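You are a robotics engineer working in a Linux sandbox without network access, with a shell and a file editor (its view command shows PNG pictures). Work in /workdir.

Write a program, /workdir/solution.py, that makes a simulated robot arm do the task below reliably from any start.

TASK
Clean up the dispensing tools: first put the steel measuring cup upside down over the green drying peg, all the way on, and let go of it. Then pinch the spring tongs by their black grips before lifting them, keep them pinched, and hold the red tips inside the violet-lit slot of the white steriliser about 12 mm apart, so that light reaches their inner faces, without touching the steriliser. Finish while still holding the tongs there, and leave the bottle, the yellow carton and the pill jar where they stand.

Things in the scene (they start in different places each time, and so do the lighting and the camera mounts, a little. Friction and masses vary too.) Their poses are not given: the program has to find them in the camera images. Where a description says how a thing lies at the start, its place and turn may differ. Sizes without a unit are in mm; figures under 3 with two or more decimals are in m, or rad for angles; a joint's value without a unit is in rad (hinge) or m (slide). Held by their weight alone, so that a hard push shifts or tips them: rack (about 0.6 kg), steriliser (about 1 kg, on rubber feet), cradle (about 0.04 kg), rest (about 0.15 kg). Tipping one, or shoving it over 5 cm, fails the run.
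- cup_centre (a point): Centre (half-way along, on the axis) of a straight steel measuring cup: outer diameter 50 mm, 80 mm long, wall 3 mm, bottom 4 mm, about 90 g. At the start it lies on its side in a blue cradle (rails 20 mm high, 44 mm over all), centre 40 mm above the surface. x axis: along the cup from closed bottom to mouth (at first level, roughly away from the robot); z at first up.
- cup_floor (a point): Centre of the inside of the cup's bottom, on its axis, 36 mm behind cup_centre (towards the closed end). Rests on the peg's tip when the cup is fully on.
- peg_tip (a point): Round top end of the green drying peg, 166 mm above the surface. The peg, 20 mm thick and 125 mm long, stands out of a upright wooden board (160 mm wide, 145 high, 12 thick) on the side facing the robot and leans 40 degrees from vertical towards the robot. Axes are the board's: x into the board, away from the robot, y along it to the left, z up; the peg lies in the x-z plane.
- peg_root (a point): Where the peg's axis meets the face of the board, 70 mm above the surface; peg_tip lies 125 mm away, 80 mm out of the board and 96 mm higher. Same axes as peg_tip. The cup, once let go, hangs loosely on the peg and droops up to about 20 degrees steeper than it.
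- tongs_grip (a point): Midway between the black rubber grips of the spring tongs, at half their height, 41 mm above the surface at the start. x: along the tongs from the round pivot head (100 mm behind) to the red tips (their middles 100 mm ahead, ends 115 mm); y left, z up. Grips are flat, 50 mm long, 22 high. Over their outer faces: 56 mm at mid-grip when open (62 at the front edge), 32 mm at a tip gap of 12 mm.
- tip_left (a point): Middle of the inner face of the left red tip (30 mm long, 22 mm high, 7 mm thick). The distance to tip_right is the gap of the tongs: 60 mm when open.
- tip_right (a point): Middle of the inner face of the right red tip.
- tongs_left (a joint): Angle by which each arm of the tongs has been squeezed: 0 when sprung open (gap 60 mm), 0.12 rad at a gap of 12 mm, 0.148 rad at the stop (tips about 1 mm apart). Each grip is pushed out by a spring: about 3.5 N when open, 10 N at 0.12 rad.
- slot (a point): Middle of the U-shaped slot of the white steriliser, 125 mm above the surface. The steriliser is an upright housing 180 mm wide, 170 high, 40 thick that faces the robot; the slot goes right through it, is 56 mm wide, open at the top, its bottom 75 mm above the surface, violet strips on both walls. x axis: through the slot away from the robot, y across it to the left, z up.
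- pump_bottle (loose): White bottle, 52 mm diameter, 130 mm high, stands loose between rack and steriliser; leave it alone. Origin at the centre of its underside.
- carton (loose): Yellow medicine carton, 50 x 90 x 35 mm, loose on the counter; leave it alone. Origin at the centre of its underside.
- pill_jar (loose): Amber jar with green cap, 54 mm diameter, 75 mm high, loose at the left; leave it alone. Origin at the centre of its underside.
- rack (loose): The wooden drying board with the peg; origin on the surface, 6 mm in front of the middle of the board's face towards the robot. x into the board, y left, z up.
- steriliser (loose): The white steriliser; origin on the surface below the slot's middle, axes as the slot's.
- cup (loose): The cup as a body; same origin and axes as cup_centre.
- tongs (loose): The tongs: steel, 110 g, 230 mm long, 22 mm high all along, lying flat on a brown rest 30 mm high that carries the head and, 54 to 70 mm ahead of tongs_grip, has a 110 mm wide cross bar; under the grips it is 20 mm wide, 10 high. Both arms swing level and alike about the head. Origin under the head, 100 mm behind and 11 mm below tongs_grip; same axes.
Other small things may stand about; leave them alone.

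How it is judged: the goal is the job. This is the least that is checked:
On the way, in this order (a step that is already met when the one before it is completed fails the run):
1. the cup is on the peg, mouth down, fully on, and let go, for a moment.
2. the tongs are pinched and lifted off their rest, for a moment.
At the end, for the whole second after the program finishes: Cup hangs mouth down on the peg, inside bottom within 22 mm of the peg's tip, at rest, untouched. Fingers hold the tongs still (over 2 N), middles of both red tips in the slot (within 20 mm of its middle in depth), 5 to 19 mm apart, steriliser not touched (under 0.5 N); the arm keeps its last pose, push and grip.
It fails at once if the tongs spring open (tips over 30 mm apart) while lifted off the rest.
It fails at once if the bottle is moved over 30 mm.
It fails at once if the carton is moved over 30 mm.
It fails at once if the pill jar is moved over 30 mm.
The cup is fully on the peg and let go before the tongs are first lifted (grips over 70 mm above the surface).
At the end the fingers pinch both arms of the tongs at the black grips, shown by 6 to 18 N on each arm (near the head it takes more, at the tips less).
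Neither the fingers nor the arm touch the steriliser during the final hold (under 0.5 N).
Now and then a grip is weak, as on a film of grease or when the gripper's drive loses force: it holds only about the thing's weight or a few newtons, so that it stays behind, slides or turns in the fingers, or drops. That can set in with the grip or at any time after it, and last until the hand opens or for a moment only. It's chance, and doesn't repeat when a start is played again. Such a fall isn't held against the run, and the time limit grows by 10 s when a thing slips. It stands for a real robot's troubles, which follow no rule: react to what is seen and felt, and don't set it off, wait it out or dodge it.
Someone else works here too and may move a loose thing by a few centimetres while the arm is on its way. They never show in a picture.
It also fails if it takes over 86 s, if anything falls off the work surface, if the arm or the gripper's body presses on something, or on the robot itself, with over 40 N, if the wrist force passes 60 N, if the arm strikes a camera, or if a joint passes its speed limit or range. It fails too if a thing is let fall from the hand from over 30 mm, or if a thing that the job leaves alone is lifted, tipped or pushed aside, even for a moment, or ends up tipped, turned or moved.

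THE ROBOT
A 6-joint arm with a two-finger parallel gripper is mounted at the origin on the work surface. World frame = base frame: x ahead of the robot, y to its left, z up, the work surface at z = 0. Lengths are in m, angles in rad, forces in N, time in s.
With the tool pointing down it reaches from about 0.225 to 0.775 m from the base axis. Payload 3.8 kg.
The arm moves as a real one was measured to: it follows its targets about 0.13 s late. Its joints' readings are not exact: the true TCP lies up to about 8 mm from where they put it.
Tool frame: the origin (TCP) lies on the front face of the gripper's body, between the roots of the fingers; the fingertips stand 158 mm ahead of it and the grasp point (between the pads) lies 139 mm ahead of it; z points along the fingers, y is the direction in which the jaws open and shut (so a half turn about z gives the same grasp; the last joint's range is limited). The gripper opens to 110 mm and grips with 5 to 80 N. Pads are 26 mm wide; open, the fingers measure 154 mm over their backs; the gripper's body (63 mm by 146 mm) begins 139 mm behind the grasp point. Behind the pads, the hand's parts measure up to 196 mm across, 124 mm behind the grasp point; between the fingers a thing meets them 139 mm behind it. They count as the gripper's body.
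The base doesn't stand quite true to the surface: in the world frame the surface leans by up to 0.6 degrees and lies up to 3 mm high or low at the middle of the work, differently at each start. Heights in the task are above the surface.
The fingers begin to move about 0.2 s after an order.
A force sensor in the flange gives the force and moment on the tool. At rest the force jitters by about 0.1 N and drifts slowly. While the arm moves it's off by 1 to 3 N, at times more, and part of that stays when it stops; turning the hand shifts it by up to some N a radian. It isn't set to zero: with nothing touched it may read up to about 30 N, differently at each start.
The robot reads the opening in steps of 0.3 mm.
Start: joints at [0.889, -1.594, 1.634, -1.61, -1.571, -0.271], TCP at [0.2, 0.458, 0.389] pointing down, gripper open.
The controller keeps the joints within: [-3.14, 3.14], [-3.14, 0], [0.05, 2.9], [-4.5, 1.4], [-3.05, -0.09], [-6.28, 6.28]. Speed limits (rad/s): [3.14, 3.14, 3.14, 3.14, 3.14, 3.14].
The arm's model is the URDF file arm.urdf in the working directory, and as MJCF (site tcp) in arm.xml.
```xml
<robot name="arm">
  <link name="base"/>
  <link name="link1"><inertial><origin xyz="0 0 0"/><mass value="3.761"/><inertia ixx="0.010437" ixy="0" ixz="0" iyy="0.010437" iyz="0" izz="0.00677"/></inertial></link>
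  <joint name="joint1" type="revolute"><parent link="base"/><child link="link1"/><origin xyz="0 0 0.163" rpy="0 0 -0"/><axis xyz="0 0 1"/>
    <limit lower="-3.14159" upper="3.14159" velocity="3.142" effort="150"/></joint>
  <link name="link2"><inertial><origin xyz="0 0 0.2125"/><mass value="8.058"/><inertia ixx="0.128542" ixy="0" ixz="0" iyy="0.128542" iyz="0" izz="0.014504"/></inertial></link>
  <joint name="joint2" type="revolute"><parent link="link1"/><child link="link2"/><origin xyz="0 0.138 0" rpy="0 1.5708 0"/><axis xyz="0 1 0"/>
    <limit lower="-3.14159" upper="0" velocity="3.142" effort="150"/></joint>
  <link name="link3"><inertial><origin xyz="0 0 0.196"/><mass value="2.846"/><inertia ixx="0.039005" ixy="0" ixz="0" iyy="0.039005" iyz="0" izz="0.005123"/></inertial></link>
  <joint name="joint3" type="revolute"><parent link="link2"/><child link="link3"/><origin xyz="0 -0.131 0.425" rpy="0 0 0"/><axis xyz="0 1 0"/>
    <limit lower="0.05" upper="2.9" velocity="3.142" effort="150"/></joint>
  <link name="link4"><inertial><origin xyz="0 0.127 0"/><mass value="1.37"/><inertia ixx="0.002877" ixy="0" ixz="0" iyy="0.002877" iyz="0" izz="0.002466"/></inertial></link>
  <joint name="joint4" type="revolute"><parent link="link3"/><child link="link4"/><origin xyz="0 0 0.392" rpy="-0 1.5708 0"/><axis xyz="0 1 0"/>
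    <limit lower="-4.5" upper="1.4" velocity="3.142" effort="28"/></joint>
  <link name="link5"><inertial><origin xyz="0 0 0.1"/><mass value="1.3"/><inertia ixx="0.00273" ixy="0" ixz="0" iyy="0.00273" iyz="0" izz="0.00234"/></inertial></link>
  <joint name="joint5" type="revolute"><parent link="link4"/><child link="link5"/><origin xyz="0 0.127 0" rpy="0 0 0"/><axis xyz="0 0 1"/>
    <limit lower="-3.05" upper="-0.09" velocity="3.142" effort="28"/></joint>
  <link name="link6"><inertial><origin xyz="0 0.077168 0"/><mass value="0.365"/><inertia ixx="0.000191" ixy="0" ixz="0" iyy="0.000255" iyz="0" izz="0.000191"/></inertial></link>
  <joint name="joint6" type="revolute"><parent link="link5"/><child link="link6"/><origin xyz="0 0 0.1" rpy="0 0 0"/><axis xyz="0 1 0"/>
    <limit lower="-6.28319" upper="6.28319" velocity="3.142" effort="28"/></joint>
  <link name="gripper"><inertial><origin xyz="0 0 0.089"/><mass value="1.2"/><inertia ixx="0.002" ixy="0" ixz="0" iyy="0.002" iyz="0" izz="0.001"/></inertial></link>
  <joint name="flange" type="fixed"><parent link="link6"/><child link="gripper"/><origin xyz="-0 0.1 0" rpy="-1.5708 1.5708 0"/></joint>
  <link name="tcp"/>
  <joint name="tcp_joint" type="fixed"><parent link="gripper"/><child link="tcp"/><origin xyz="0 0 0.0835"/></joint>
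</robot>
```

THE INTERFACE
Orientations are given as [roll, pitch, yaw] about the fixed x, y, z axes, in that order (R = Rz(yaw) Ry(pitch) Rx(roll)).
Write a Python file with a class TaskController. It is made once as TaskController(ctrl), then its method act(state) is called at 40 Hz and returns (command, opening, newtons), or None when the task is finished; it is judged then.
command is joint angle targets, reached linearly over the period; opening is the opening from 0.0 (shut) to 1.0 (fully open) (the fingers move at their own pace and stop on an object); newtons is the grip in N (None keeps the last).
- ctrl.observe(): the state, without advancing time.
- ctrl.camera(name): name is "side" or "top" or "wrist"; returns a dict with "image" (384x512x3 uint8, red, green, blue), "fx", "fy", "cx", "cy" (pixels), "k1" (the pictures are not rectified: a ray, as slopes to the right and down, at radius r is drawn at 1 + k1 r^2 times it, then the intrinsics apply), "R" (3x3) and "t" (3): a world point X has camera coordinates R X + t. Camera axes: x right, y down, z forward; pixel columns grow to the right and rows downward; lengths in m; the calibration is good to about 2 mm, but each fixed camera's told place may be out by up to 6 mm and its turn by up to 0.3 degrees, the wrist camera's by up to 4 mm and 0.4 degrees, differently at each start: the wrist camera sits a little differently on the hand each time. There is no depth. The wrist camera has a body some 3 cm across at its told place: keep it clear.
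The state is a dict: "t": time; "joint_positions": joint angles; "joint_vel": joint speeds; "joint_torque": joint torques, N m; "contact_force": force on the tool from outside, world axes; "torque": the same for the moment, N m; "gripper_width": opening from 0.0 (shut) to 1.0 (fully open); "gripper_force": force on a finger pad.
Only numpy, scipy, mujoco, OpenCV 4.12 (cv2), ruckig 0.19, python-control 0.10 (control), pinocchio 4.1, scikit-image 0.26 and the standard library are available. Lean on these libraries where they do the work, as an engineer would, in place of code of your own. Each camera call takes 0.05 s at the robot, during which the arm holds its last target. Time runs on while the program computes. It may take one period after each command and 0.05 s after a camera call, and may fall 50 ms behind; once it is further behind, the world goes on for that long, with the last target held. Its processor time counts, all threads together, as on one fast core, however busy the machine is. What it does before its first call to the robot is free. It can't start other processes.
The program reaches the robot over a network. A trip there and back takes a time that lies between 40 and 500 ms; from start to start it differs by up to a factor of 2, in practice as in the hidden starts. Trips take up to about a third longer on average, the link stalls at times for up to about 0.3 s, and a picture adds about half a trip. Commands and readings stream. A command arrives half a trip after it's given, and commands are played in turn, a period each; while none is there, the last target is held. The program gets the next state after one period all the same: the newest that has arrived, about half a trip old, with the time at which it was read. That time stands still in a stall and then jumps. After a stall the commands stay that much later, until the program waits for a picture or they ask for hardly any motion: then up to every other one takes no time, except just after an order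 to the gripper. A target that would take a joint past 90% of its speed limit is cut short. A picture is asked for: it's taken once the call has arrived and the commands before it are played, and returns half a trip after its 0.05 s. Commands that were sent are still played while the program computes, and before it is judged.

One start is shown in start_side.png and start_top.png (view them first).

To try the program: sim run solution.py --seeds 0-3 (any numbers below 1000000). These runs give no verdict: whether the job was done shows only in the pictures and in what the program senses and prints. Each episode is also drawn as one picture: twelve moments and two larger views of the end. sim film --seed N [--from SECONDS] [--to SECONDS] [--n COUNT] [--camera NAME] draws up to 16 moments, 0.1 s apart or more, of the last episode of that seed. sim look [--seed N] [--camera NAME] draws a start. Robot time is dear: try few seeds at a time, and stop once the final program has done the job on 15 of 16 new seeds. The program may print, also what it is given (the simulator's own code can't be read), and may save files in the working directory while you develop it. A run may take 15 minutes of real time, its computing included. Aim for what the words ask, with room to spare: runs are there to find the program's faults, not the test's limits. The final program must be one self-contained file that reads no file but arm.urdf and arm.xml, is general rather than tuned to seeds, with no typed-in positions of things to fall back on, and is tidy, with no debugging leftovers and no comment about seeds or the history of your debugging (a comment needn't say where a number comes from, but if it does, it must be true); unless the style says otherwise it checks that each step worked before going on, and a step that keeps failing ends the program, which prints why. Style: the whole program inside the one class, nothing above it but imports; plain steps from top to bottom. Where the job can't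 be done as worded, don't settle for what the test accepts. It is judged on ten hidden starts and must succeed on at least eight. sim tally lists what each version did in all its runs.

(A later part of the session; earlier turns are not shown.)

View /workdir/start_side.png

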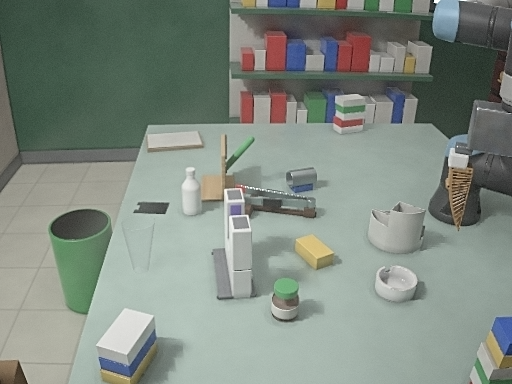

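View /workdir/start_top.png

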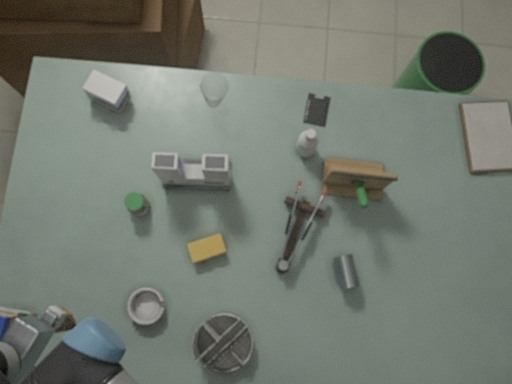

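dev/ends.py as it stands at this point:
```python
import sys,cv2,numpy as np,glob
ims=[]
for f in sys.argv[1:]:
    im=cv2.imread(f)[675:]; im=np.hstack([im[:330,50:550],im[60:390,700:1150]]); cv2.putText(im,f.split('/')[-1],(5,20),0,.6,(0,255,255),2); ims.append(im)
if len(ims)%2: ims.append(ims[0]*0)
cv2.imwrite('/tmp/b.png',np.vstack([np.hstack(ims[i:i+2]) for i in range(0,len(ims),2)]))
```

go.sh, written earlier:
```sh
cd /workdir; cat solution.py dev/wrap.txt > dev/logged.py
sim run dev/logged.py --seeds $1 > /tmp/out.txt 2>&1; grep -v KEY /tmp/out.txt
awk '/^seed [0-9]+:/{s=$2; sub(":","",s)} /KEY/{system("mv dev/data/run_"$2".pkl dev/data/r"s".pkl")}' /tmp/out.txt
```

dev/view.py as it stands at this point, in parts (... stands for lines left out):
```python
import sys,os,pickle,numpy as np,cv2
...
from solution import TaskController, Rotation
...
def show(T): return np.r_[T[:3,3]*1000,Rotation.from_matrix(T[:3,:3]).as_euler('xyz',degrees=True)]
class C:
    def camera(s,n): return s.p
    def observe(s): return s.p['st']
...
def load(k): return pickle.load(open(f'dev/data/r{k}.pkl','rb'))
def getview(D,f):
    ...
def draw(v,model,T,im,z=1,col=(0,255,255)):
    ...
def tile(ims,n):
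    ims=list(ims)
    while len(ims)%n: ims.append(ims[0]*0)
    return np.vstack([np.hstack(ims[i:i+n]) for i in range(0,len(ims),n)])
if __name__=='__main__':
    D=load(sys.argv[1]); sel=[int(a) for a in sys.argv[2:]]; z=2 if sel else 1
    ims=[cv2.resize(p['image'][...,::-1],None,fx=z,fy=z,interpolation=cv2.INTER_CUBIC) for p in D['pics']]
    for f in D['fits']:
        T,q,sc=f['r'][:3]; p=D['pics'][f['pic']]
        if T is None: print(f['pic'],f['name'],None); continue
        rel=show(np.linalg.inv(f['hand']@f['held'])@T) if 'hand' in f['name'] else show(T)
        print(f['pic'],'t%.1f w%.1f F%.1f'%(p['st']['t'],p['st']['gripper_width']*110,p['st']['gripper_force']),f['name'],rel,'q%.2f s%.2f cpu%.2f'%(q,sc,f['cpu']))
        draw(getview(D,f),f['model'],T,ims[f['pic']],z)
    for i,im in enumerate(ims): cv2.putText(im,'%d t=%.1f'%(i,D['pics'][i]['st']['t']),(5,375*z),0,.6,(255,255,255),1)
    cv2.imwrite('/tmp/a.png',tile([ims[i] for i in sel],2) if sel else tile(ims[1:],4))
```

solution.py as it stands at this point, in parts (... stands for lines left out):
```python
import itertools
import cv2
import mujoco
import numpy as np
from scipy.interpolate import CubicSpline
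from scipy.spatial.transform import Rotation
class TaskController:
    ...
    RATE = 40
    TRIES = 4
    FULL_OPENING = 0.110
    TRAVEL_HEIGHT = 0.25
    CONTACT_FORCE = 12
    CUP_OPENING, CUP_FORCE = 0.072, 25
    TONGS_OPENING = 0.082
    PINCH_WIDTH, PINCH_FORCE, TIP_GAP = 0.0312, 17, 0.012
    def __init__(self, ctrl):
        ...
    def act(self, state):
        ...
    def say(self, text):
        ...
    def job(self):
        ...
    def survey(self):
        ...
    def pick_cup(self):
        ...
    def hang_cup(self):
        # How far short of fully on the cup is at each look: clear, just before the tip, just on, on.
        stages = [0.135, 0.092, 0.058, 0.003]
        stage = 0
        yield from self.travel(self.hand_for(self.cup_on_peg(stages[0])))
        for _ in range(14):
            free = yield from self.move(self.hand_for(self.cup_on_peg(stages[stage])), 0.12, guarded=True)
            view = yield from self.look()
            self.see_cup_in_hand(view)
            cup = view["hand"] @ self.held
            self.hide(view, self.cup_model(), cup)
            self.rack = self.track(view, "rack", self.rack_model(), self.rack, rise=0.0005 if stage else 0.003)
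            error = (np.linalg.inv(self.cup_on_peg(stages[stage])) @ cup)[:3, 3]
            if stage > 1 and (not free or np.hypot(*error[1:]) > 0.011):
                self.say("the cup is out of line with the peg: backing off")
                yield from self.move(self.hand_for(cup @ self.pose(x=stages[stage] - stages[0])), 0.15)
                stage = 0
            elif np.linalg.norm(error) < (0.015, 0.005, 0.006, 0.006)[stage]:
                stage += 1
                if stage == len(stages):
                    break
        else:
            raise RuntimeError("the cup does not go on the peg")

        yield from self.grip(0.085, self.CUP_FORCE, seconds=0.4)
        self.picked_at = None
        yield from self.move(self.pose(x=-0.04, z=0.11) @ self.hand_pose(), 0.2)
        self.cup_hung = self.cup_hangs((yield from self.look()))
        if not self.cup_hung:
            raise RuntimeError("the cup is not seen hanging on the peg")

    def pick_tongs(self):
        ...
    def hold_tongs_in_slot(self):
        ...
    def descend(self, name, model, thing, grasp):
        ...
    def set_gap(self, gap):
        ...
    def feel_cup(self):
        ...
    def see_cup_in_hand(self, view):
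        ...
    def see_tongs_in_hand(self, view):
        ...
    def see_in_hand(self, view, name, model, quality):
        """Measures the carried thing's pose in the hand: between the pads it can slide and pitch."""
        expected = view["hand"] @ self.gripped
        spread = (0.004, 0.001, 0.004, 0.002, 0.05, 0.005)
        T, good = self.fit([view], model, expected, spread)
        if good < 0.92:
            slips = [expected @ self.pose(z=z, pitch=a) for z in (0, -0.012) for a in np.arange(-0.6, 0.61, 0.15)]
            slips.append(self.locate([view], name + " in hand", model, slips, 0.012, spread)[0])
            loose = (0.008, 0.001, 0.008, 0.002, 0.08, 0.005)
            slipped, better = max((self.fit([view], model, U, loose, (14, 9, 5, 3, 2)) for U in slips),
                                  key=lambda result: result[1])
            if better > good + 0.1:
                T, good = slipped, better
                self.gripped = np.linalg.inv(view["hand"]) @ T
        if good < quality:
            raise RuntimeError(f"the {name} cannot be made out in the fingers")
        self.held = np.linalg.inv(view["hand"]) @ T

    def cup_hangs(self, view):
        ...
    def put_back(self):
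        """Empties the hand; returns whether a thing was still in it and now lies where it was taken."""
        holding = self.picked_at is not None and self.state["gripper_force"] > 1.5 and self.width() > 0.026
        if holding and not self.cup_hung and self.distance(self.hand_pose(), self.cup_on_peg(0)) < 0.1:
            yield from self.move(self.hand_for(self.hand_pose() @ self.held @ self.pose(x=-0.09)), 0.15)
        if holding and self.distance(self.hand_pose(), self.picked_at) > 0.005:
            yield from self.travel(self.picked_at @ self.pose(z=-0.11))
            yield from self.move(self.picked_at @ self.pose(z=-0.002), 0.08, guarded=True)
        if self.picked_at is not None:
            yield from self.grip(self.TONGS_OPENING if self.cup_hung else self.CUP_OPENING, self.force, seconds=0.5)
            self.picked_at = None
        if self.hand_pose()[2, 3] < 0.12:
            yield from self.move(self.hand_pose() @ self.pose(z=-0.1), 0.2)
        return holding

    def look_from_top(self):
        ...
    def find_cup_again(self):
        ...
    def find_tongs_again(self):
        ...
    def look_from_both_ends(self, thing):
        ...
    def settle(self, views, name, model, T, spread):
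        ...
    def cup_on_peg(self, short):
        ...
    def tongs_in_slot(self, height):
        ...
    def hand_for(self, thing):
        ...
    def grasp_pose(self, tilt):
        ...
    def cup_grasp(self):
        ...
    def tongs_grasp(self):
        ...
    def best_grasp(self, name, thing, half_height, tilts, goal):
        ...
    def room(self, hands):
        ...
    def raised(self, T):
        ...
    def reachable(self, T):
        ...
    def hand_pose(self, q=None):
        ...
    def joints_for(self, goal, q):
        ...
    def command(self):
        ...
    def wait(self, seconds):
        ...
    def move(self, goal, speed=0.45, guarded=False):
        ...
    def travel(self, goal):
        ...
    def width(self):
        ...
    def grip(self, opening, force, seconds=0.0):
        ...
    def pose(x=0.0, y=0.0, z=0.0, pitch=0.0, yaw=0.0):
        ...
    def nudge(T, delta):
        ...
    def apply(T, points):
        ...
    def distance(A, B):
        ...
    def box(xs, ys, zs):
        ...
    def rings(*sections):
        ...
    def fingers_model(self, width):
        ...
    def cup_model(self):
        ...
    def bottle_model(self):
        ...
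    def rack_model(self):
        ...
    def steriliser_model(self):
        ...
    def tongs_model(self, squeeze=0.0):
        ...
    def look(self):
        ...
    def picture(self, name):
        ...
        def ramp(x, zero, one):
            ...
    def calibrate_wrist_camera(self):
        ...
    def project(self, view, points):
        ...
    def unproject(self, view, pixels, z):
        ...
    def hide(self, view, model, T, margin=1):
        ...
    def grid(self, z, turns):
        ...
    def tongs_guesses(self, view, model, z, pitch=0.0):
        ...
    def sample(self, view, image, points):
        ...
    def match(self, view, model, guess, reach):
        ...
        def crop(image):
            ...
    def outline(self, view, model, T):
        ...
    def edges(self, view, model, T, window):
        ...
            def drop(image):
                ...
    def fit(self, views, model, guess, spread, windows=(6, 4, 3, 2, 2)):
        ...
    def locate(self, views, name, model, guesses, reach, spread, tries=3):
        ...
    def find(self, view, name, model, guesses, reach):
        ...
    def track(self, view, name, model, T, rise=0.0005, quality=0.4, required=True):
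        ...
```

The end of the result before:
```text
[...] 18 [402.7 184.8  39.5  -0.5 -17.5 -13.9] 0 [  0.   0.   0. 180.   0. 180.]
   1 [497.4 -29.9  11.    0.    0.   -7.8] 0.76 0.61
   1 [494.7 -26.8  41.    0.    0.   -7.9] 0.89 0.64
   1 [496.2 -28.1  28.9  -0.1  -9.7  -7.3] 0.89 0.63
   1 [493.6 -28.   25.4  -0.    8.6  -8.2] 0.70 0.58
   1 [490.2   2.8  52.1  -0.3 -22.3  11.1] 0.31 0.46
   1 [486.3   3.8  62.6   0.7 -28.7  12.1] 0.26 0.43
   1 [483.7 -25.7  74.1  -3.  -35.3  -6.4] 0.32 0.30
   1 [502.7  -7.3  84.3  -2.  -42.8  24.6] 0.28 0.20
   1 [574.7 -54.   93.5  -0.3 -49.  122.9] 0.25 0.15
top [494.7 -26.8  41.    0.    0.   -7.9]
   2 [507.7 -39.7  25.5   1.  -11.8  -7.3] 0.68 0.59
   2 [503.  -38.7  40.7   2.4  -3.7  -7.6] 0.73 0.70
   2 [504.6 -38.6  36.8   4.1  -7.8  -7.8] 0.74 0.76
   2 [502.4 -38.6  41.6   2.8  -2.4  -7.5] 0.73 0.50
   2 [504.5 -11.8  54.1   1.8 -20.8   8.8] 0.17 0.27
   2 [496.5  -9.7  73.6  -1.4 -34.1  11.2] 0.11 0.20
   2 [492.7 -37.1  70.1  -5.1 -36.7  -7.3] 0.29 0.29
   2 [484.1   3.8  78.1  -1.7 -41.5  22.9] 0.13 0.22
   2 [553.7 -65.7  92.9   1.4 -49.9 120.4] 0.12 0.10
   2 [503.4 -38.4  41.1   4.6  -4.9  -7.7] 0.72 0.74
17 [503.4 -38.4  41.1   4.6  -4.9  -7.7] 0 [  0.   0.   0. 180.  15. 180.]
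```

```bash
cd /workdir; bash dev/go.sh 19 "('tongs',7.4,75,0.4)"; bash dev/go.sh 21 "('tongs',3.2,75,0.4)"; bash dev/go.sh 22 "('cup',7.0,70,0.4)";  python dev/ends.py $(ls -t pics/film_* | head -3)
```

View /tmp/b.png

```text
seed 19: ran (67.22 s, 6.3 s of it while the program computed)
  peaks (forces smoothed over 0.04 s; joint_speed as a share of its limit): {'wrist_N': 3.24, 'joint_speed': 0.49}
  printed:
     19.8 s  the cup hangs on the peg
     33.8 s  the tongs are not pinched
     65.3 s  tips 11.8 mm apart, pinched with 9.7 N, [0.4 0.3 0.7] mm from the slot's middle
     65.3 s  done
seed 19 drawn, picture: /workdir/pics/film_64_19.png
1 run
seed 21: ran (68.75 s, 5.73 s of it while the program computed)
  peaks (forces smoothed over 0.04 s; joint_speed as a share of its limit): {'wrist_N': 4.73, 'joint_speed': 0.45}
  printed:
     18.1 s  the cup hangs on the peg
     30.1 s  the tongs are not pinched
     44.0 s  the fallen tongs cannot be made out
     55.5 s  the fallen tongs cannot be made out
     67.2 s  the fallen tongs cannot be made out
     67.2 s  giving up: the tongs could not be held in the slot
seed 21 drawn, picture: /workdir/pics/film_65_21.png
1 run
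seed 22: ran (76.68 s, 4.33 s of it while the program computed)
  peaks (forces smoothed over 0.04 s; joint_speed as a share of its limit): {'wrist_N': 30.35, 'joint_speed': 0.45}
  printed:
     17.5 s  the cup cannot be made out in the fingers
     35.2 s  the rack cannot be made out in the wrist picture
     59.7 s  the cup hangs on the peg
     75.0 s  tips 12.2 mm apart, pinched with 9.6 N, [0.  0.  0.9] mm from the slot's middle
     75.0 s  done
seed 22 drawn, picture: /workdir/pics/film_66_22.png
1 run
```

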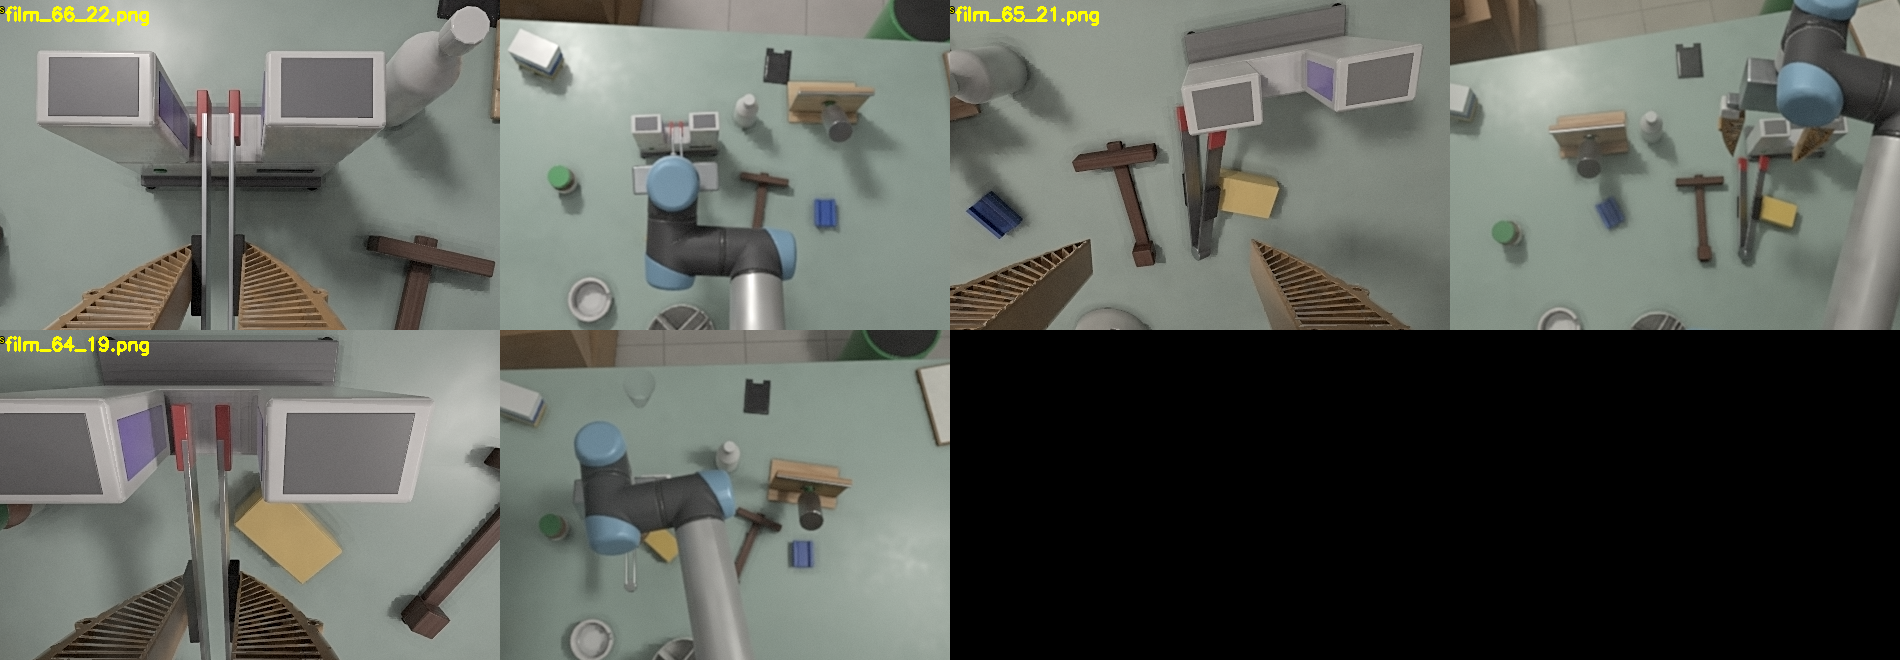

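```bash
cd /workdir; python dev/view.py 22 | grep -v "in hand" | sed -n 8,40p; python - <<'E'
import sys; sys.path.insert(0,'dev')
from view import *
tr=load(22)['trace']; F=np.linalg.norm(tr[:,3:6]-tr[0,3:6],axis=1)
for r,f in list(zip(tr,F))[::4]:
    if f>7: print(r[:7],'%.1f'%f)
im=cv2.imread('/tmp/a.png'); cv2.imwrite('/tmp/a.png',im[384:384*5])
E
```

View /tmp/a.png

```text
4 t10.4 w47.7 F25.0 cup held hand [-0.7  0.4  0.2 -0.   1.  -0. ] q0.94 s0.00 cpu0.00
5 t13.4 w47.7 F25.0 cup held hand [ 0.7  0.  -1.6 -0.  -1.7  0.1] q0.98 s0.00 cpu0.00
5 t13.4 w47.7 F25.0 rack [ 682.9 -181.6    0.     0.     0.     3.6] q0.81 s0.55 cpu0.13
6 t14.7 w47.7 F25.0 cup held hand [ 0.2 -0.1 -0.1 -0.  -0.4 -0. ] q0.91 s0.00 cpu0.00
6 t14.7 w47.7 F25.0 rack [ 685.4 -181.3    0.2    0.     0.     4.1] q0.65 s0.64 cpu0.10
7 t15.9 w47.7 F25.0 cup held hand [-0.2  0.1 -0.3 -0.   0.4 -0. ] q0.91 s0.00 cpu0.00
7 t15.9 w47.7 F25.0 rack [ 685.2 -181.7    0.2    0.     0.     4.1] q0.84 s0.63 cpu0.13
8 t17.5 w46.6 F25.5 cup held hand [ 0. -0.  0. -0.  0.  0.] q0.30 s0.00 cpu0.00
9 t27.2 w71.8 F0.0 rack [ 727.2 -185.8    0.2    0.     0.     4. ] q0.34 s0.31 cpu0.05
9 t27.2 w71.8 F0.0 cup [ 547.7 -186.1   39.4    0.     0.     3.1] q0.91 s0.82 cpu0.02
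10 t29.0 w71.8 F0.0 cup [ 547.4 -184.6   38.5    0.     0.     3.1] q0.91 s0.88 cpu0.03
11 t32.5 w47.7 F25.0 cup held hand [-0.3  0.  -0.6  0.   1.4  0. ] q0.98 s0.00 cpu0.00
12 t35.2 w47.7 F25.0 cup held hand [ 0.3  0.4 -0.4 -0.  -1.4  0. ] q0.96 s0.00 cpu0.00
12 t35.2 w47.7 F25.0 rack [ 711.5 -164.7    0.3    0.     0.    18.9] q0.12 s0.11 cpu0.12
13 t43.9 w71.8 F0.0 rack [ 755.2 -180.4    0.2    0.     0.     3.6] q0.81 s0.36 cpu0.08
13 t43.9 w71.8 F0.0 cup [ 547.5 -187.3   38.5    0.     0.     2.7] q0.89 s0.85 cpu0.03
14 t45.9 w71.8 F0.0 cup [ 546.8 -185.3   38.     0.     0.     2.8] q0.93 s0.87 cpu0.02
15 t49.4 w48.0 F25.0 cup held hand [-0.8 -0.3  1.2  0.   2.1  0. ] q0.97 s0.00 cpu0.00
16 t52.8 w48.0 F25.0 cup held hand [ 0.1  0.3 -1.6  0.  -0.3 -0. ] q0.99 s0.00 cpu0.00
16 t52.8 w48.0 F25.0 rack [ 752.3 -178.5    3.3    0.     0.     3. ] q0.82 s0.72 cpu0.11
17 t53.9 w48.0 F25.0 cup held hand [-0.5  0.   0.8 -0.  -1.3  0. ] q0.97 s0.00 cpu0.00
17 t53.9 w48.0 F25.0 rack [ 752.5 -178.9    3.3    0.     0.     2.7] q0.87 s0.83 cpu0.12
18 t55.1 w48.0 F25.0 cup held hand [-0.  -0.  -0.3  0.  -0.3 -0. ] q0.94 s0.00 cpu0.00
18 t55.1 w48.0 F25.0 rack [ 753.1 -179.1    3.3    0.     0.     2.8] q0.68 s0.73 cpu0.16
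19 t56.6 w48.0 F25.0 cup held hand [-0.   0.5  1.  -0.  -0.7  0. ] q0.92 s0.00 cpu0.00
19 t56.6 w48.0 F25.0 rack [ 753.1 -179.6    2.8    0.     0.     2.8] q0.83 s0.51 cpu0.20
20 t59.7 w85.1 F0.0 rack [ 752.4 -179.4    2.8    0.     0.     2.8] q0.61 s0.49 cpu0.08
21 t62.6 w82.0 F0.0 tongs [523.  -38.   41.1   0.    0.   -4.5] q0.78 s0.65 cpu0.08
22 t64.3 w82.0 F0.0 tongs [522.6 -37.2  42.2   0.    0.   -4.7] q0.86 s0.49 cpu0.12
23 t67.5 w31.3 F9.8 tongs held hand [-3.   0.3 -0.2  0.  -0.7 -0.1] q0.82 s0.00 cpu0.00
24 t69.3 w31.3 F9.6 tongs held hand [ 0.2 -0.1  0.2  0.   0.2  0. ] q0.79 s0.00 cpu0.00
25 t72.0 w31.3 F9.6 tongs held hand [-0.2  0.  -0.2 -0.  -0.3  0. ] q0.77 s0.00 cpu0.00
25 t72.0 w31.3 F9.6 steriliser [660.4 157.2  -0.4   0.    0.    6.7] q0.71 s0.57 cpu0.08
[16.9 47.  25.3 -8.8 -5.2  4.9  0. ] 17.5
[16.9 46.6 26.2 -5.9 -4.7 -2.6  0. ] 9.6
[23.3 46.6 25.3 -5.3 -1.9  4.3  0. ] 16.6
[23.4 47.  25.  -3.8  1.4 13.7  0. ] 26.3
[23.5 47.3 25.  -4.8  2.  18.4  0. ] 31.1
[23.6 47.3 25.  -7.2  0.8 17.7 49.7] 30.3
```

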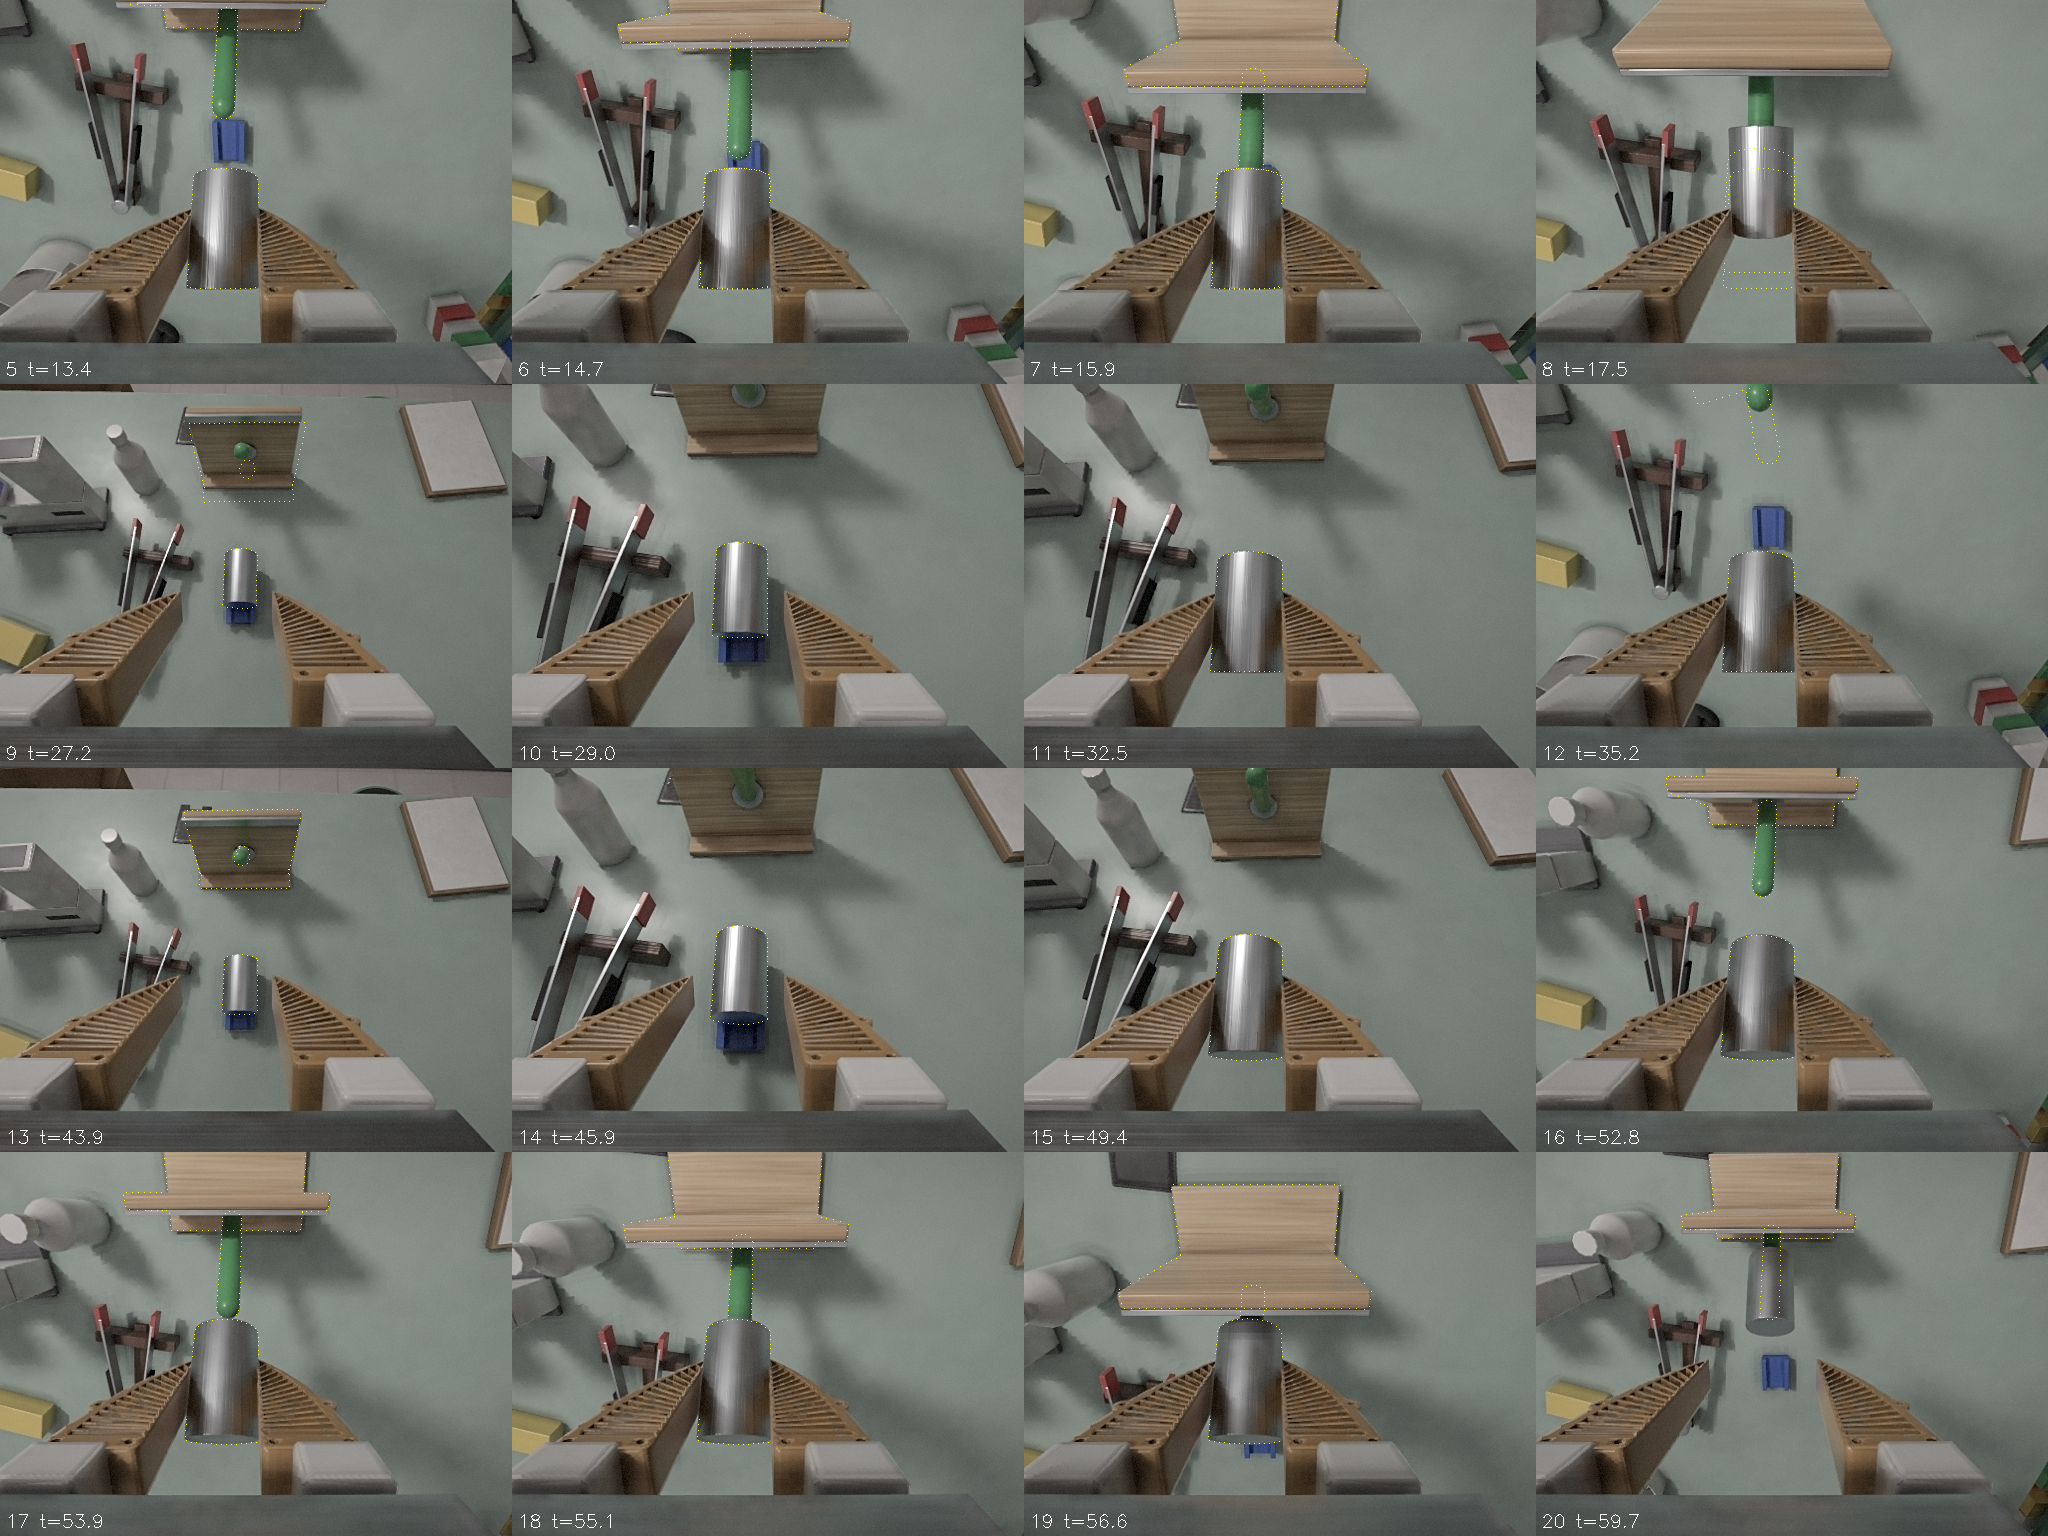

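```bash
cd /workdir; python - <<'E'
s=open('solution.py').read()
def rep(a,b):
    global s
    assert a in s,a
    s=s.replace(a,b)
rep('''            slips = [expected @ self.pose(z=z, pitch=a) for z in (0, -0.012) for a in np.arange(-0.6, 0.61, 0.15)]
''','''            downhill = -np.sign(expected[2, 0])
            slides = [(0, 0), (0, -0.012), (0.015 * downhill, -0.006), (0.03 * downhill, -0.01)]
            slips = [expected @ self.pose(x=x, z=z, pitch=a) for x, z in slides for a in np.arange(-0.6, 0.61, 0.15)]
''')
rep('''            self.see_cup_in_hand(view)
            cup = view["hand"] @ self.held
''','''            try:
                self.see_cup_in_hand(view)
            except RuntimeError as trouble:
                if stage < len(stages) - 1:
                    raise
                self.say(f"{trouble}, but it is round the peg already: letting go")
                break
            cup = view["hand"] @ self.held
''')
rep('''            yield from self.move(self.picked_at @ self.pose(z=-0.002), 0.08, guarded=True)''','''            self.force = min(self.force, self.PINCH_FORCE)
            yield from self.move(self.picked_at @ self.pose(z=-0.002), 0.06, guarded=True)''')
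open('solution.py','w').write(s)
E
python - <<'E'
import sys,time; sys.path.insert(0,'/workdir/dev')
from view import *
D=load(22); f=[f for f in D['fits'] if f['pic']==8][-1]; v=getview(D,f); s.held=s.gripped=f['held']; t=time.time()
s.see_in_hand(v,'cup',s.cup_model(),.6); print(show(np.linalg.inv(f['held'])@s.held),time.time()-t)
# unslipped pictures must stay unslipped
for k in (7,9,10,11,12,13,14,15,16,17,18,19,21):
    D=load(k); E=[]; g=None
    for f in D['fits']:
        if 'held hand' in f['name']:
            n=f['name'].split()[0]; v=getview(D,f); s.held=s.gripped=f['held']
            try: s.see_in_hand(v,n,f['model'],.6 if n=='cup' else .5)
            except RuntimeError as e: print(k,f['pic'],e)
            if s.gripped is not f['held']: print(k,f['pic'],n,'slip?',show(np.linalg.inv(f['held'])@s.held))
E
sed -n 1,420p solution.py
```

```text
[ 40.8   0.2  -5.4  -0.  -23.3   0. ] 0.3540058135986328
10 5 cup slip? [-1.1 -0.6  0.   0.   3.9  0. ]
16 16 cup slip? [ 1.4 -0.1  2.2  0.   6.3  0.1]
21 8 cup slip? [2.5 0.4 1.5 0.  8.2 0. ]
import itertools

import cv2
import mujoco
import numpy as np
from scipy.interpolate import CubicSpline
from scipy.spatial.transform import Rotation


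class TaskController:
    """Hangs the cup on the peg, then holds the pinched tongs in the steriliser.

    Poses are 4x4 matrices in metres; the hand's pose is that of its grasp point. A model is a list
    of convex parts, (colour, vertices), written in mm. A thing is found by fitting its model's
    outline to a picture: roughly with the top camera, then with the wrist camera just before each
    move that needs it. Steps are generators that yield one command a period, and raise
    RuntimeError when their check fails.
    """

    RATE = 40
    TRIES = 4
    FULL_OPENING = 0.110
    TRAVEL_HEIGHT = 0.25
    CONTACT_FORCE = 12
    CUP_OPENING, CUP_FORCE = 0.072, 25
    TONGS_OPENING = 0.082
    PINCH_WIDTH, PINCH_FORCE, TIP_GAP = 0.0312, 17, 0.012

    def __init__(self, ctrl):
        cv2.setNumThreads(1)
        self.ctrl = ctrl
        self.arm = mujoco.MjModel.from_xml_path("arm.xml")
        self.arm_data = mujoco.MjData(self.arm)
        self.opening, self.force = self.FULL_OPENING, self.CUP_FORCE
        self.cup_hung = False
        self.squeeze = 0.0       # of the tongs as they lie
        self.doubted_cup = None  # a cup in the top picture that the wrist camera has not confirmed
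        self.picked_at = None    # the hand's pose when it took what it carries
        self.gripped = None      # the carried thing's pose in the hand when gripped, or after a slip
        self.held = None         # the same as last measured
        self.steps = self.job()

    def act(self, state):
        self.state = state
        try:
            return next(self.steps, None)
        except RuntimeError as trouble:
            self.say(f"giving up: {trouble}")
            return None

    def say(self, text):
        print(f"{self.state['t']:5.1f} s  {text}")

    # ---------------------------------------------------------------- the job

    def job(self):
        self.q = np.array(self.state["joint_positions"])
        self.lookout = self.hand_pose()
        self.calibrate_wrist_camera()
        self.survey()

        for attempt in range(self.TRIES):
            try:
                if attempt and not (yield from self.put_back()):
                    yield from self.find_cup_again()
                if not self.cup_hung:
                    yield from self.pick_cup()
                    yield from self.hang_cup()
                break
            except RuntimeError as trouble:
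                self.say(trouble)
        else:
            raise RuntimeError("the cup could not be hung on the peg")
        self.say("the cup hangs on the peg")

        for attempt in range(self.TRIES):
            try:
                if attempt and not (yield from self.put_back()):
                    yield from self.find_tongs_again()
                yield from self.pick_tongs()
                yield from self.hold_tongs_in_slot()
                break
            except RuntimeError as trouble:
                self.say(trouble)
        else:
            raise RuntimeError("the tongs could not be held in the slot")
        self.say("done")

    def survey(self):
        """Finds everything roughly in the top picture."""
        view = self.picture("top")
        turns = np.arange(-0.45, 0.46, 0.15)
        self.rack = self.find(view, "rack", self.rack_model(), self.grid(0, turns), 0.065)
        self.steriliser = self.find(view, "steriliser", self.steriliser_model(), self.grid(0, turns), 0.065)
        tongs = self.tongs_model()
        self.tongs = self.find(view, "tongs", tongs, self.tongs_guesses(view, tongs, 0.041), 0.008)
        self.hide(view, self.steriliser_model(), self.steriliser)

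        # From above the bottle looks much like the cup, so it is found first and masked out.
        between = self.pose(*(self.rack[:3, 3] + self.steriliser[:3, 3]) / 2)
        self.bottle = self.match(view, self.bottle_model(), self.pose(x=0.05) @ between, 0.12)[1]
        self.hide(view, self.bottle_model(), self.bottle)

        # Grey patches wider than the cup are other things, to be kept clear of as if 110 mm high.
        grey = np.uint8(view["mask"]["grey"] > 0.5) * view["free"]
        wide = cv2.morphologyEx(grey, cv2.MORPH_OPEN, cv2.getStructuringElement(cv2.MORPH_ELLIPSE, (29, 29)))
        self.clutter = self.unproject(view, np.argwhere(wide[::3, ::3])[:, ::-1] * 3, 0.11)
        view["free"][wide > 0] = 0
        self.cup = self.find(view, "cup", self.cup_model(), self.grid(0.04, turns), 0.065)

        # How much a grey pixel counts if the cup has to be found again.
        self.hide(view, self.cup_model(), self.cup, margin=6)
        self.cup_weight = np.float32((1 - 0.5 * grey * view["free"]) * (1 - wide))

    def pick_cup(self):
        self.opening = self.CUP_OPENING
        yield from self.travel(self.raised(self.cup @ self.cup_grasp() @ self.pose(z=-0.11)))
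        view = yield from self.look()
        self.rack = self.track(view, "rack", self.rack_model(), self.rack, required=False)
        self.doubted_cup = self.cup
        self.cup = self.track(view, "cup", self.cup_model(), self.cup, quality=0.6)
        self.doubted_cup = None

        grasp = self.cup_grasp()
        self.cup = yield from self.descend("cup", self.cup_model(), self.cup, grasp)
        yield from self.grip(0, self.CUP_FORCE)
        self.picked_at = self.hand_pose()
        self.held = self.gripped = np.linalg.inv(grasp)
        self.feel_cup()
        yield from self.move(self.picked_at @ self.pose(z=-0.11), 0.2)
        self.see_cup_in_hand((yield from self.look()))

    def hang_cup(self):
        # How far short of fully on the cup is at each look: clear, just before the tip, just on, on.
        stages = [0.135, 0.092, 0.058, 0.003]
        stage = 0
        yield from self.travel(self.hand_for(self.cup_on_peg(stages[0])))
        for _ in range(14):
            free = yield from self.move(self.hand_for(self.cup_on_peg(stages[stage])), 0.12, guarded=True)
            view = yield from self.look()
            try:
                self.see_cup_in_hand(view)
            except RuntimeError as trouble:
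                if stage < len(stages) - 1:
                    raise
                self.say(f"{trouble}, but it is round the peg already: letting go")
                break
            cup = view["hand"] @ self.held
            self.hide(view, self.cup_model(), cup)
            self.rack = self.track(view, "rack", self.rack_model(), self.rack, rise=0.0005 if stage else 0.003)
            error = (np.linalg.inv(self.cup_on_peg(stages[stage])) @ cup)[:3, 3]
            if stage > 1 and (not free or np.hypot(*error[1:]) > 0.011):
                self.say("the cup is out of line with the peg: backing off")
                yield from self.move(self.hand_for(cup @ self.pose(x=stages[stage] - stages[0])), 0.15)
                stage = 0
            elif np.linalg.norm(error) < (0.015, 0.005, 0.006, 0.006)[stage]:
                stage += 1
                if stage == len(stages):
                    break
        else:
            raise RuntimeError("the cup does not go on the peg")

        yield from self.grip(0.085, self.CUP_FORCE, seconds=0.4)
        self.picked_at = None
        yield from self.move(self.pose(x=-0.04, z=0.11) @ self.hand_pose(), 0.2)
        self.cup_hung = self.cup_hangs((yield from self.look()))
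        if not self.cup_hung:
            raise RuntimeError("the cup is not seen hanging on the peg")

    def pick_tongs(self):
        self.opening = self.TONGS_OPENING
        model = self.tongs_model(self.squeeze)
        yield from self.travel(self.raised(self.tongs @ self.tongs_grasp() @ self.pose(z=-0.11)))
        self.tongs = self.track((yield from self.look()), "tongs", model, self.tongs)

        grasp = self.tongs_grasp()
        self.tongs = yield from self.descend("tongs", model, self.tongs, grasp)
        yield from self.grip(self.PINCH_WIDTH, self.PINCH_FORCE, seconds=0.6)
        self.picked_at = self.hand_pose()
        self.held = self.gripped = np.linalg.inv(grasp)
        yield from self.set_gap(self.see_tongs_in_hand((yield from self.look())))
        yield from self.move(self.picked_at @ self.pose(z=-0.11), 0.2)
        self.see_tongs_in_hand((yield from self.look()))

    def hold_tongs_in_slot(self):
        # Height of the tips at each look: above the steriliser, just in the slot, at its middle.
        stages = [0.205, 0.163, 0.125]
        stage = 0
        yield from self.travel(self.hand_for(self.tongs_in_slot(stages[0])))
        for _ in range(12):
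            yield from self.move(self.hand_for(self.tongs_in_slot(stages[stage])), 0.12, guarded=True)
            view = yield from self.look()
            before = self.held
            gap = self.see_tongs_in_hand(view)
            slid = np.linalg.norm(self.apply(self.held - before, [0.1, 0, 0]))
            self.steriliser = self.track(view, "steriliser", self.steriliser_model(), self.steriliser, rise=0.003)
            tips = self.apply(np.linalg.inv(self.steriliser) @ view["hand"] @ self.held, [0.1, 0, 0])
            error = abs(tips - [0, 0, stages[stage]])
            if stage and error[1] > 0.012:
                self.say("the tips are out of line with the slot: backing off")
                yield from self.move(self.pose(z=stages[0] - stages[stage]) @ self.hand_pose(), 0.15)
                stage = 0
            elif abs(gap - self.TIP_GAP) > 0.003:
                yield from self.set_gap(gap)
            elif np.all(error < (0.006, 0.004, 0.008)) and slid < 0.005:
                stage += 1
                if stage == len(stages):
                    self.say(f"tips {gap * 1000:.1f} mm apart, pinched with {self.state['gripper_force']:.1f} N, "
                             f"{np.round(error * 1000, 1)} mm from the slot's middle")
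                    return
        raise RuntimeError("the tips do not come to rest in the slot")

    def descend(self, name, model, thing, grasp):
        """Brings the open fingers round a thing, once it is seen to stay put; returns its pose."""
        yield from self.move(thing @ grasp @ self.pose(z=-0.11))
        for _ in range(4):
            yield from self.move(thing @ grasp @ self.pose(z=-0.06), 0.2, guarded=True)
            before, thing = thing, self.track((yield from self.look()), name, model, thing, rise=0.002)
            if np.abs(self.apply(thing - before, [[0.04, 0, 0], [-0.04, 0, 0]])).max() < 0.007:
                if (yield from self.move(thing @ grasp, 0.1, guarded=True)):
                    return thing
                raise RuntimeError(f"the fingers met something on the way to the {name}")
        raise RuntimeError(f"the {name} does not stay put")

    def set_gap(self, gap):
        """Corrects the pinch; the tips move twice as far as the grips."""
        if abs(gap - self.TIP_GAP) > 0.002:
            opening = np.clip(self.opening + (self.TIP_GAP - gap) / 2, 0.026, 0.035)
            yield from self.grip(opening, self.PINCH_FORCE)

    # ---------------------------------------------------------------- checks

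    def feel_cup(self):
        if not 0.040 < self.width() < 0.055:
            raise RuntimeError("the cup is not in the fingers")

    def see_cup_in_hand(self, view):
        self.feel_cup()
        self.see_in_hand(view, "cup", self.cup_model(), 0.6)

    def see_tongs_in_hand(self, view):
        """Checks the pinch and returns the gap between the tips."""
        if not (self.state["gripper_force"] > 6 and self.width() < 0.038):
            raise RuntimeError("the tongs are not pinched")
        model = self.tongs_model(0.12)
        self.see_in_hand(view, "tongs", model, 0.5)
        along, _, above = np.linalg.inv(self.held)[:3, 3]
        if abs(along) > 0.015 or above > 0.021 or abs(self.held[2, 0]) > 0.6:
            raise RuntimeError("the tongs sit badly in the fingers")
        tongs = view["hand"] @ self.held
        left, right = (self.fit([view], [part], tongs, (0.001, 0.005, 0, 0, 0, 0))[0]
                       for part in model if part[0] == "red")
        return self.TIP_GAP + (left - right)[:3, 3] @ tongs[:3, 1]

    def see_in_hand(self, view, name, model, quality):
        """Measures the carried thing's pose in the hand: between the pads it can slide and pitch."""
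        expected = view["hand"] @ self.gripped
        spread = (0.004, 0.001, 0.004, 0.002, 0.05, 0.005)
        T, good = self.fit([view], model, expected, spread)
        if good < 0.92:
            downhill = -np.sign(expected[2, 0])
            slides = [(0, 0), (0, -0.012), (0.015 * downhill, -0.006), (0.03 * downhill, -0.01)]
            slips = [expected @ self.pose(x=x, z=z, pitch=a) for x, z in slides for a in np.arange(-0.6, 0.61, 0.15)]
            slips.append(self.locate([view], name + " in hand", model, slips, 0.012, spread)[0])
            loose = (0.008, 0.001, 0.008, 0.002, 0.08, 0.005)
            slipped, better = max((self.fit([view], model, U, loose, (14, 9, 5, 3, 2)) for U in slips),
                                  key=lambda result: result[1])
            if better > good + 0.1:
                T, good = slipped, better
                self.gripped = np.linalg.inv(view["hand"]) @ T
        if good < quality:
            raise RuntimeError(f"the {name} cannot be made out in the fingers")
        self.held = np.linalg.inv(view["hand"]) @ T

    def cup_hangs(self, view):
        """Whether the cup is seen over the peg's tip, fully on."""
        self.rack = self.track(view, "rack", self.rack_model(), self.rack, required=False)
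        tip = self.cup_on_peg(0) @ self.pose(x=-0.036)
        guesses = [tip @ self.pose(z=-0.005, pitch=droop) @ self.pose(x=0.036) for droop in (0, 0.15, 0.3)]
        spread = (0.005, 0.005, 0.005, 0, 0.08, 0.1)
        cup, quality = max((self.fit([view], self.cup_model(), T, spread, (12, 8, 5, 3, 2)) for T in guesses),
                           key=lambda result: result[1])
        return quality > 0.68 and np.linalg.norm(self.apply(cup, [-0.036, 0, 0]) - tip[:3, 3]) < 0.022

    # ---------------------------------------------------------------- starting a step again

    def put_back(self):
        """Empties the hand; returns whether a thing was still in it and now lies where it was taken."""
        holding = self.picked_at is not None and self.state["gripper_force"] > 1.5 and self.width() > 0.026
        if holding and not self.cup_hung and self.distance(self.hand_pose(), self.cup_on_peg(0)) < 0.1:
            yield from self.move(self.hand_for(self.hand_pose() @ self.held @ self.pose(x=-0.09)), 0.15)
        if holding and self.distance(self.hand_pose(), self.picked_at) > 0.005:
            yield from self.travel(self.picked_at @ self.pose(z=-0.11))
            self.force = min(self.force, self.PINCH_FORCE)
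            yield from self.move(self.picked_at @ self.pose(z=-0.002), 0.06, guarded=True)
        if self.picked_at is not None:
            yield from self.grip(self.TONGS_OPENING if self.cup_hung else self.CUP_OPENING, self.force, seconds=0.5)
            self.picked_at = None
        if self.hand_pose()[2, 3] < 0.12:
            yield from self.move(self.hand_pose() @ self.pose(z=-0.1), 0.2)
        return holding

    def look_from_top(self):
        """A top picture with the arm out of the way."""
        yield from self.travel(self.lookout)
        yield from self.wait(0.2)
        view = self.picture("top")
        self.rack = self.track(view, "rack", self.rack_model(), self.rack, required=False)
        self.steriliser = self.track(view, "steriliser", self.steriliser_model(), self.steriliser, required=False)
        return view

    def find_cup_again(self):
        view = yield from self.look_from_top()
        peg_end = self.apply(self.cup_on_peg(0), self.rings((-26, 3), (-6, 3)))
        if self.sample(view, cv2.dilate(view["mask"]["green"], np.ones((9, 9))), peg_end).mean() < 0.5:
            yield from self.travel(self.pose(x=-0.04, z=0.11) @ self.cup_on_peg(0) @ self.grasp_pose(30))
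            self.cup_hung = self.cup_hangs((yield from self.look()))
            if self.cup_hung:
                return
        self.hide(view, self.steriliser_model(), self.steriliser)
        self.hide(view, self.bottle_model(), self.bottle)
        view["mask"]["steel"] = view["mask"]["steel"] * self.cup_weight
        if self.doubted_cup is not None:
            self.hide(view, self.cup_model(), self.doubted_cup, margin=6)
            self.doubted_cup = None
        cup = self.find(view, "cup", self.cup_model(), self.grid(0.03, np.arange(-1.5, 1.6, 0.2)), 0.065)

        # The view into each end tells them apart: the flat bottom mirrors the green counter, the mouth does not.
        views = yield from self.look_from_both_ends(cup)
        self.doubted_cup = cup
        cup = self.settle(views, "cup", self.cup_model(), cup, (0.01, 0.01, 0.015, 0, 0.1, 0.15))
        self.doubted_cup = None
        greens = [self.sample(view, view["greenness"], self.apply(cup, self.rings((end, 8), (end, 16)))).mean()
                  for view, end in zip(views, (-40, 40))]
        self.cup = cup if greens[0] > greens[1] else cup @ self.pose(yaw=np.pi)

    def find_tongs_again(self):
        view = yield from self.look_from_top()
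        # Ways to lie, as tip height, pitch and squeeze: on the counter, on the rest, with either
        # end on the rest, and with the head down and the tips wedged in the slot.
        ways = [(0.011, 0, 0), (0.041, 0, 0), (0.045, -0.17, 0), (0.011, 0.15, 0)]
        ways += [(z, -np.arcsin((z - 0.014) / 0.2), 0.05) for z in (0.09, 0.11, 0.13, 0.15, 0.165)]
        found = []
        for z, pitch, squeeze in ways:
            model = self.tongs_model(squeeze)
            guesses = self.tongs_guesses(view, model, z, pitch)
            found.append((*self.locate([view], "tongs", model, guesses, 0.008, (0.01, 0.01, 0, 0, 0, 0.1)), squeeze))
        tongs, quality, _, _ = max(found, key=lambda f: f[1] * f[2])
        if quality < 0.4:
            raise RuntimeError("the tongs are not to be seen")
        views = yield from self.look_from_both_ends(tongs)
        spread = (0.01, 0.01, 0.015, 0.1, 0.1, 0.1)
        found = [(*self.locate(views, "tongs", self.tongs_model(squeeze), [T], 0.015, spread), squeeze)
                 for T, _, _, squeeze in found if T is not None]
        tongs, _, _, self.squeeze = max(found, key=lambda f: f[1])
        self.tongs = self.settle(views, "tongs", self.tongs_model(self.squeeze), tongs, spread)

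    def look_from_both_ends(self, thing):
        """Two wrist pictures of a thing, from behind it and from ahead of it."""
        self.opening = self.FULL_OPENING
        level = self.pose(*thing[:3, 3], yaw=np.arctan2(thing[1, 0], thing[0, 0]))
        views = []
        for tilts in ((35, 28, 21, 14), (-18, -12, -6, 0)):
            poses = [level @ self.grasp_pose(tilt) @ self.pose(z=-0.24) for tilt in tilts]
            yield from self.travel(next((T for T in poses if self.reachable(self.raised(T))), poses[-1]))
            views.append((yield from self.look()))
        return views

    def settle(self, views, name, model, T, spread):
        """The pose of a fallen thing, height and lean included, that suits all views."""
        guesses = [self.pose(z=z) @ T @ self.pose(yaw=a) for z in (-0.008, 0, 0.012) for a in (-0.1, 0, 0.1)]
        T, quality, _ = self.locate(views, name, model, guesses, 0.02, spread, tries=6)
        if quality < 0.5:
            raise RuntimeError(f"the fallen {name} cannot be made out")
        return T

    # ---------------------------------------------------------------- planning

    def cup_on_peg(self, short):
        """The cup in line with the peg, short of fully on by the given length."""
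        return self.rack @ self.pose(z=0.070, pitch=np.radians(50)) @ self.pose(x=0.036 - 0.125 - short)

    def tongs_in_slot(self, height):
        return self.steriliser @ self.pose(x=-0.1, z=height)

    def hand_for(self, thing):
        return thing @ np.linalg.inv(self.held)

    def grasp_pose(self, tilt):
        """The hand in a thing's frame: from above, leaning back by tilt degrees, camera to the front."""
        return self.pose(pitch=np.pi - np.radians(tilt))

    def cup_grasp(self):
        return self.best_grasp("cup", self.cup, 0.025, (30, 37, 22, 45, 10, 0, -10), self.cup_on_peg(0))

    def tongs_grasp(self):
        """Prefers the hand to lean back a little, or to stand upright for tongs on the bare counter."""
        preferred = (15 if self.tongs[2, 3] > 0.032 else 0) - np.degrees(np.arcsin(self.tongs[2, 0]))
        tilts = sorted((15, 25, 0, -15), key=lambda tilt: abs(tilt - preferred))
        return self.best_grasp("tongs", self.tongs, 0.011, tilts, self.tongs_in_slot(0.125))

    def best_grasp(self, name, thing, half_height, tilts, goal):
        """The first tilt that the arm reaches, here and at the goal, with the most room around the hand."""
        options = []
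        for tilt in tilts:
            a = np.radians(tilt)
            fingertips = max(thing[2, 3] - 0.006, half_height) - 0.019 * np.cos(a) - 0.013 * abs(np.sin(a))
            grasp = self.pose(z=max(0, 0.005 - fingertips)) @ self.grasp_pose(tilt)
            hover = thing @ grasp @ self.pose(z=-0.11)
            needed = (thing @ grasp, hover, self.raised(hover), self.pose(z=0.09) @ goal @ grasp)
            if all(self.reachable(T) for T in needed):
                options.append((self.room([thing @ grasp, hover, self.pose(z=0.05) @ hover]), grasp))
        if not options:
            raise RuntimeError(f"the arm cannot reach the {name}")
        return max(options, key=lambda option: option[0])[1]

    def room(self, hands):
        """Summed clearance, up to 20 mm each, between the hand's parts and the tall things."""
        things = [(self.rack, self.rack_model()), (self.steriliser, self.steriliser_model()),
                  (self.bottle, self.bottle_model())]
```

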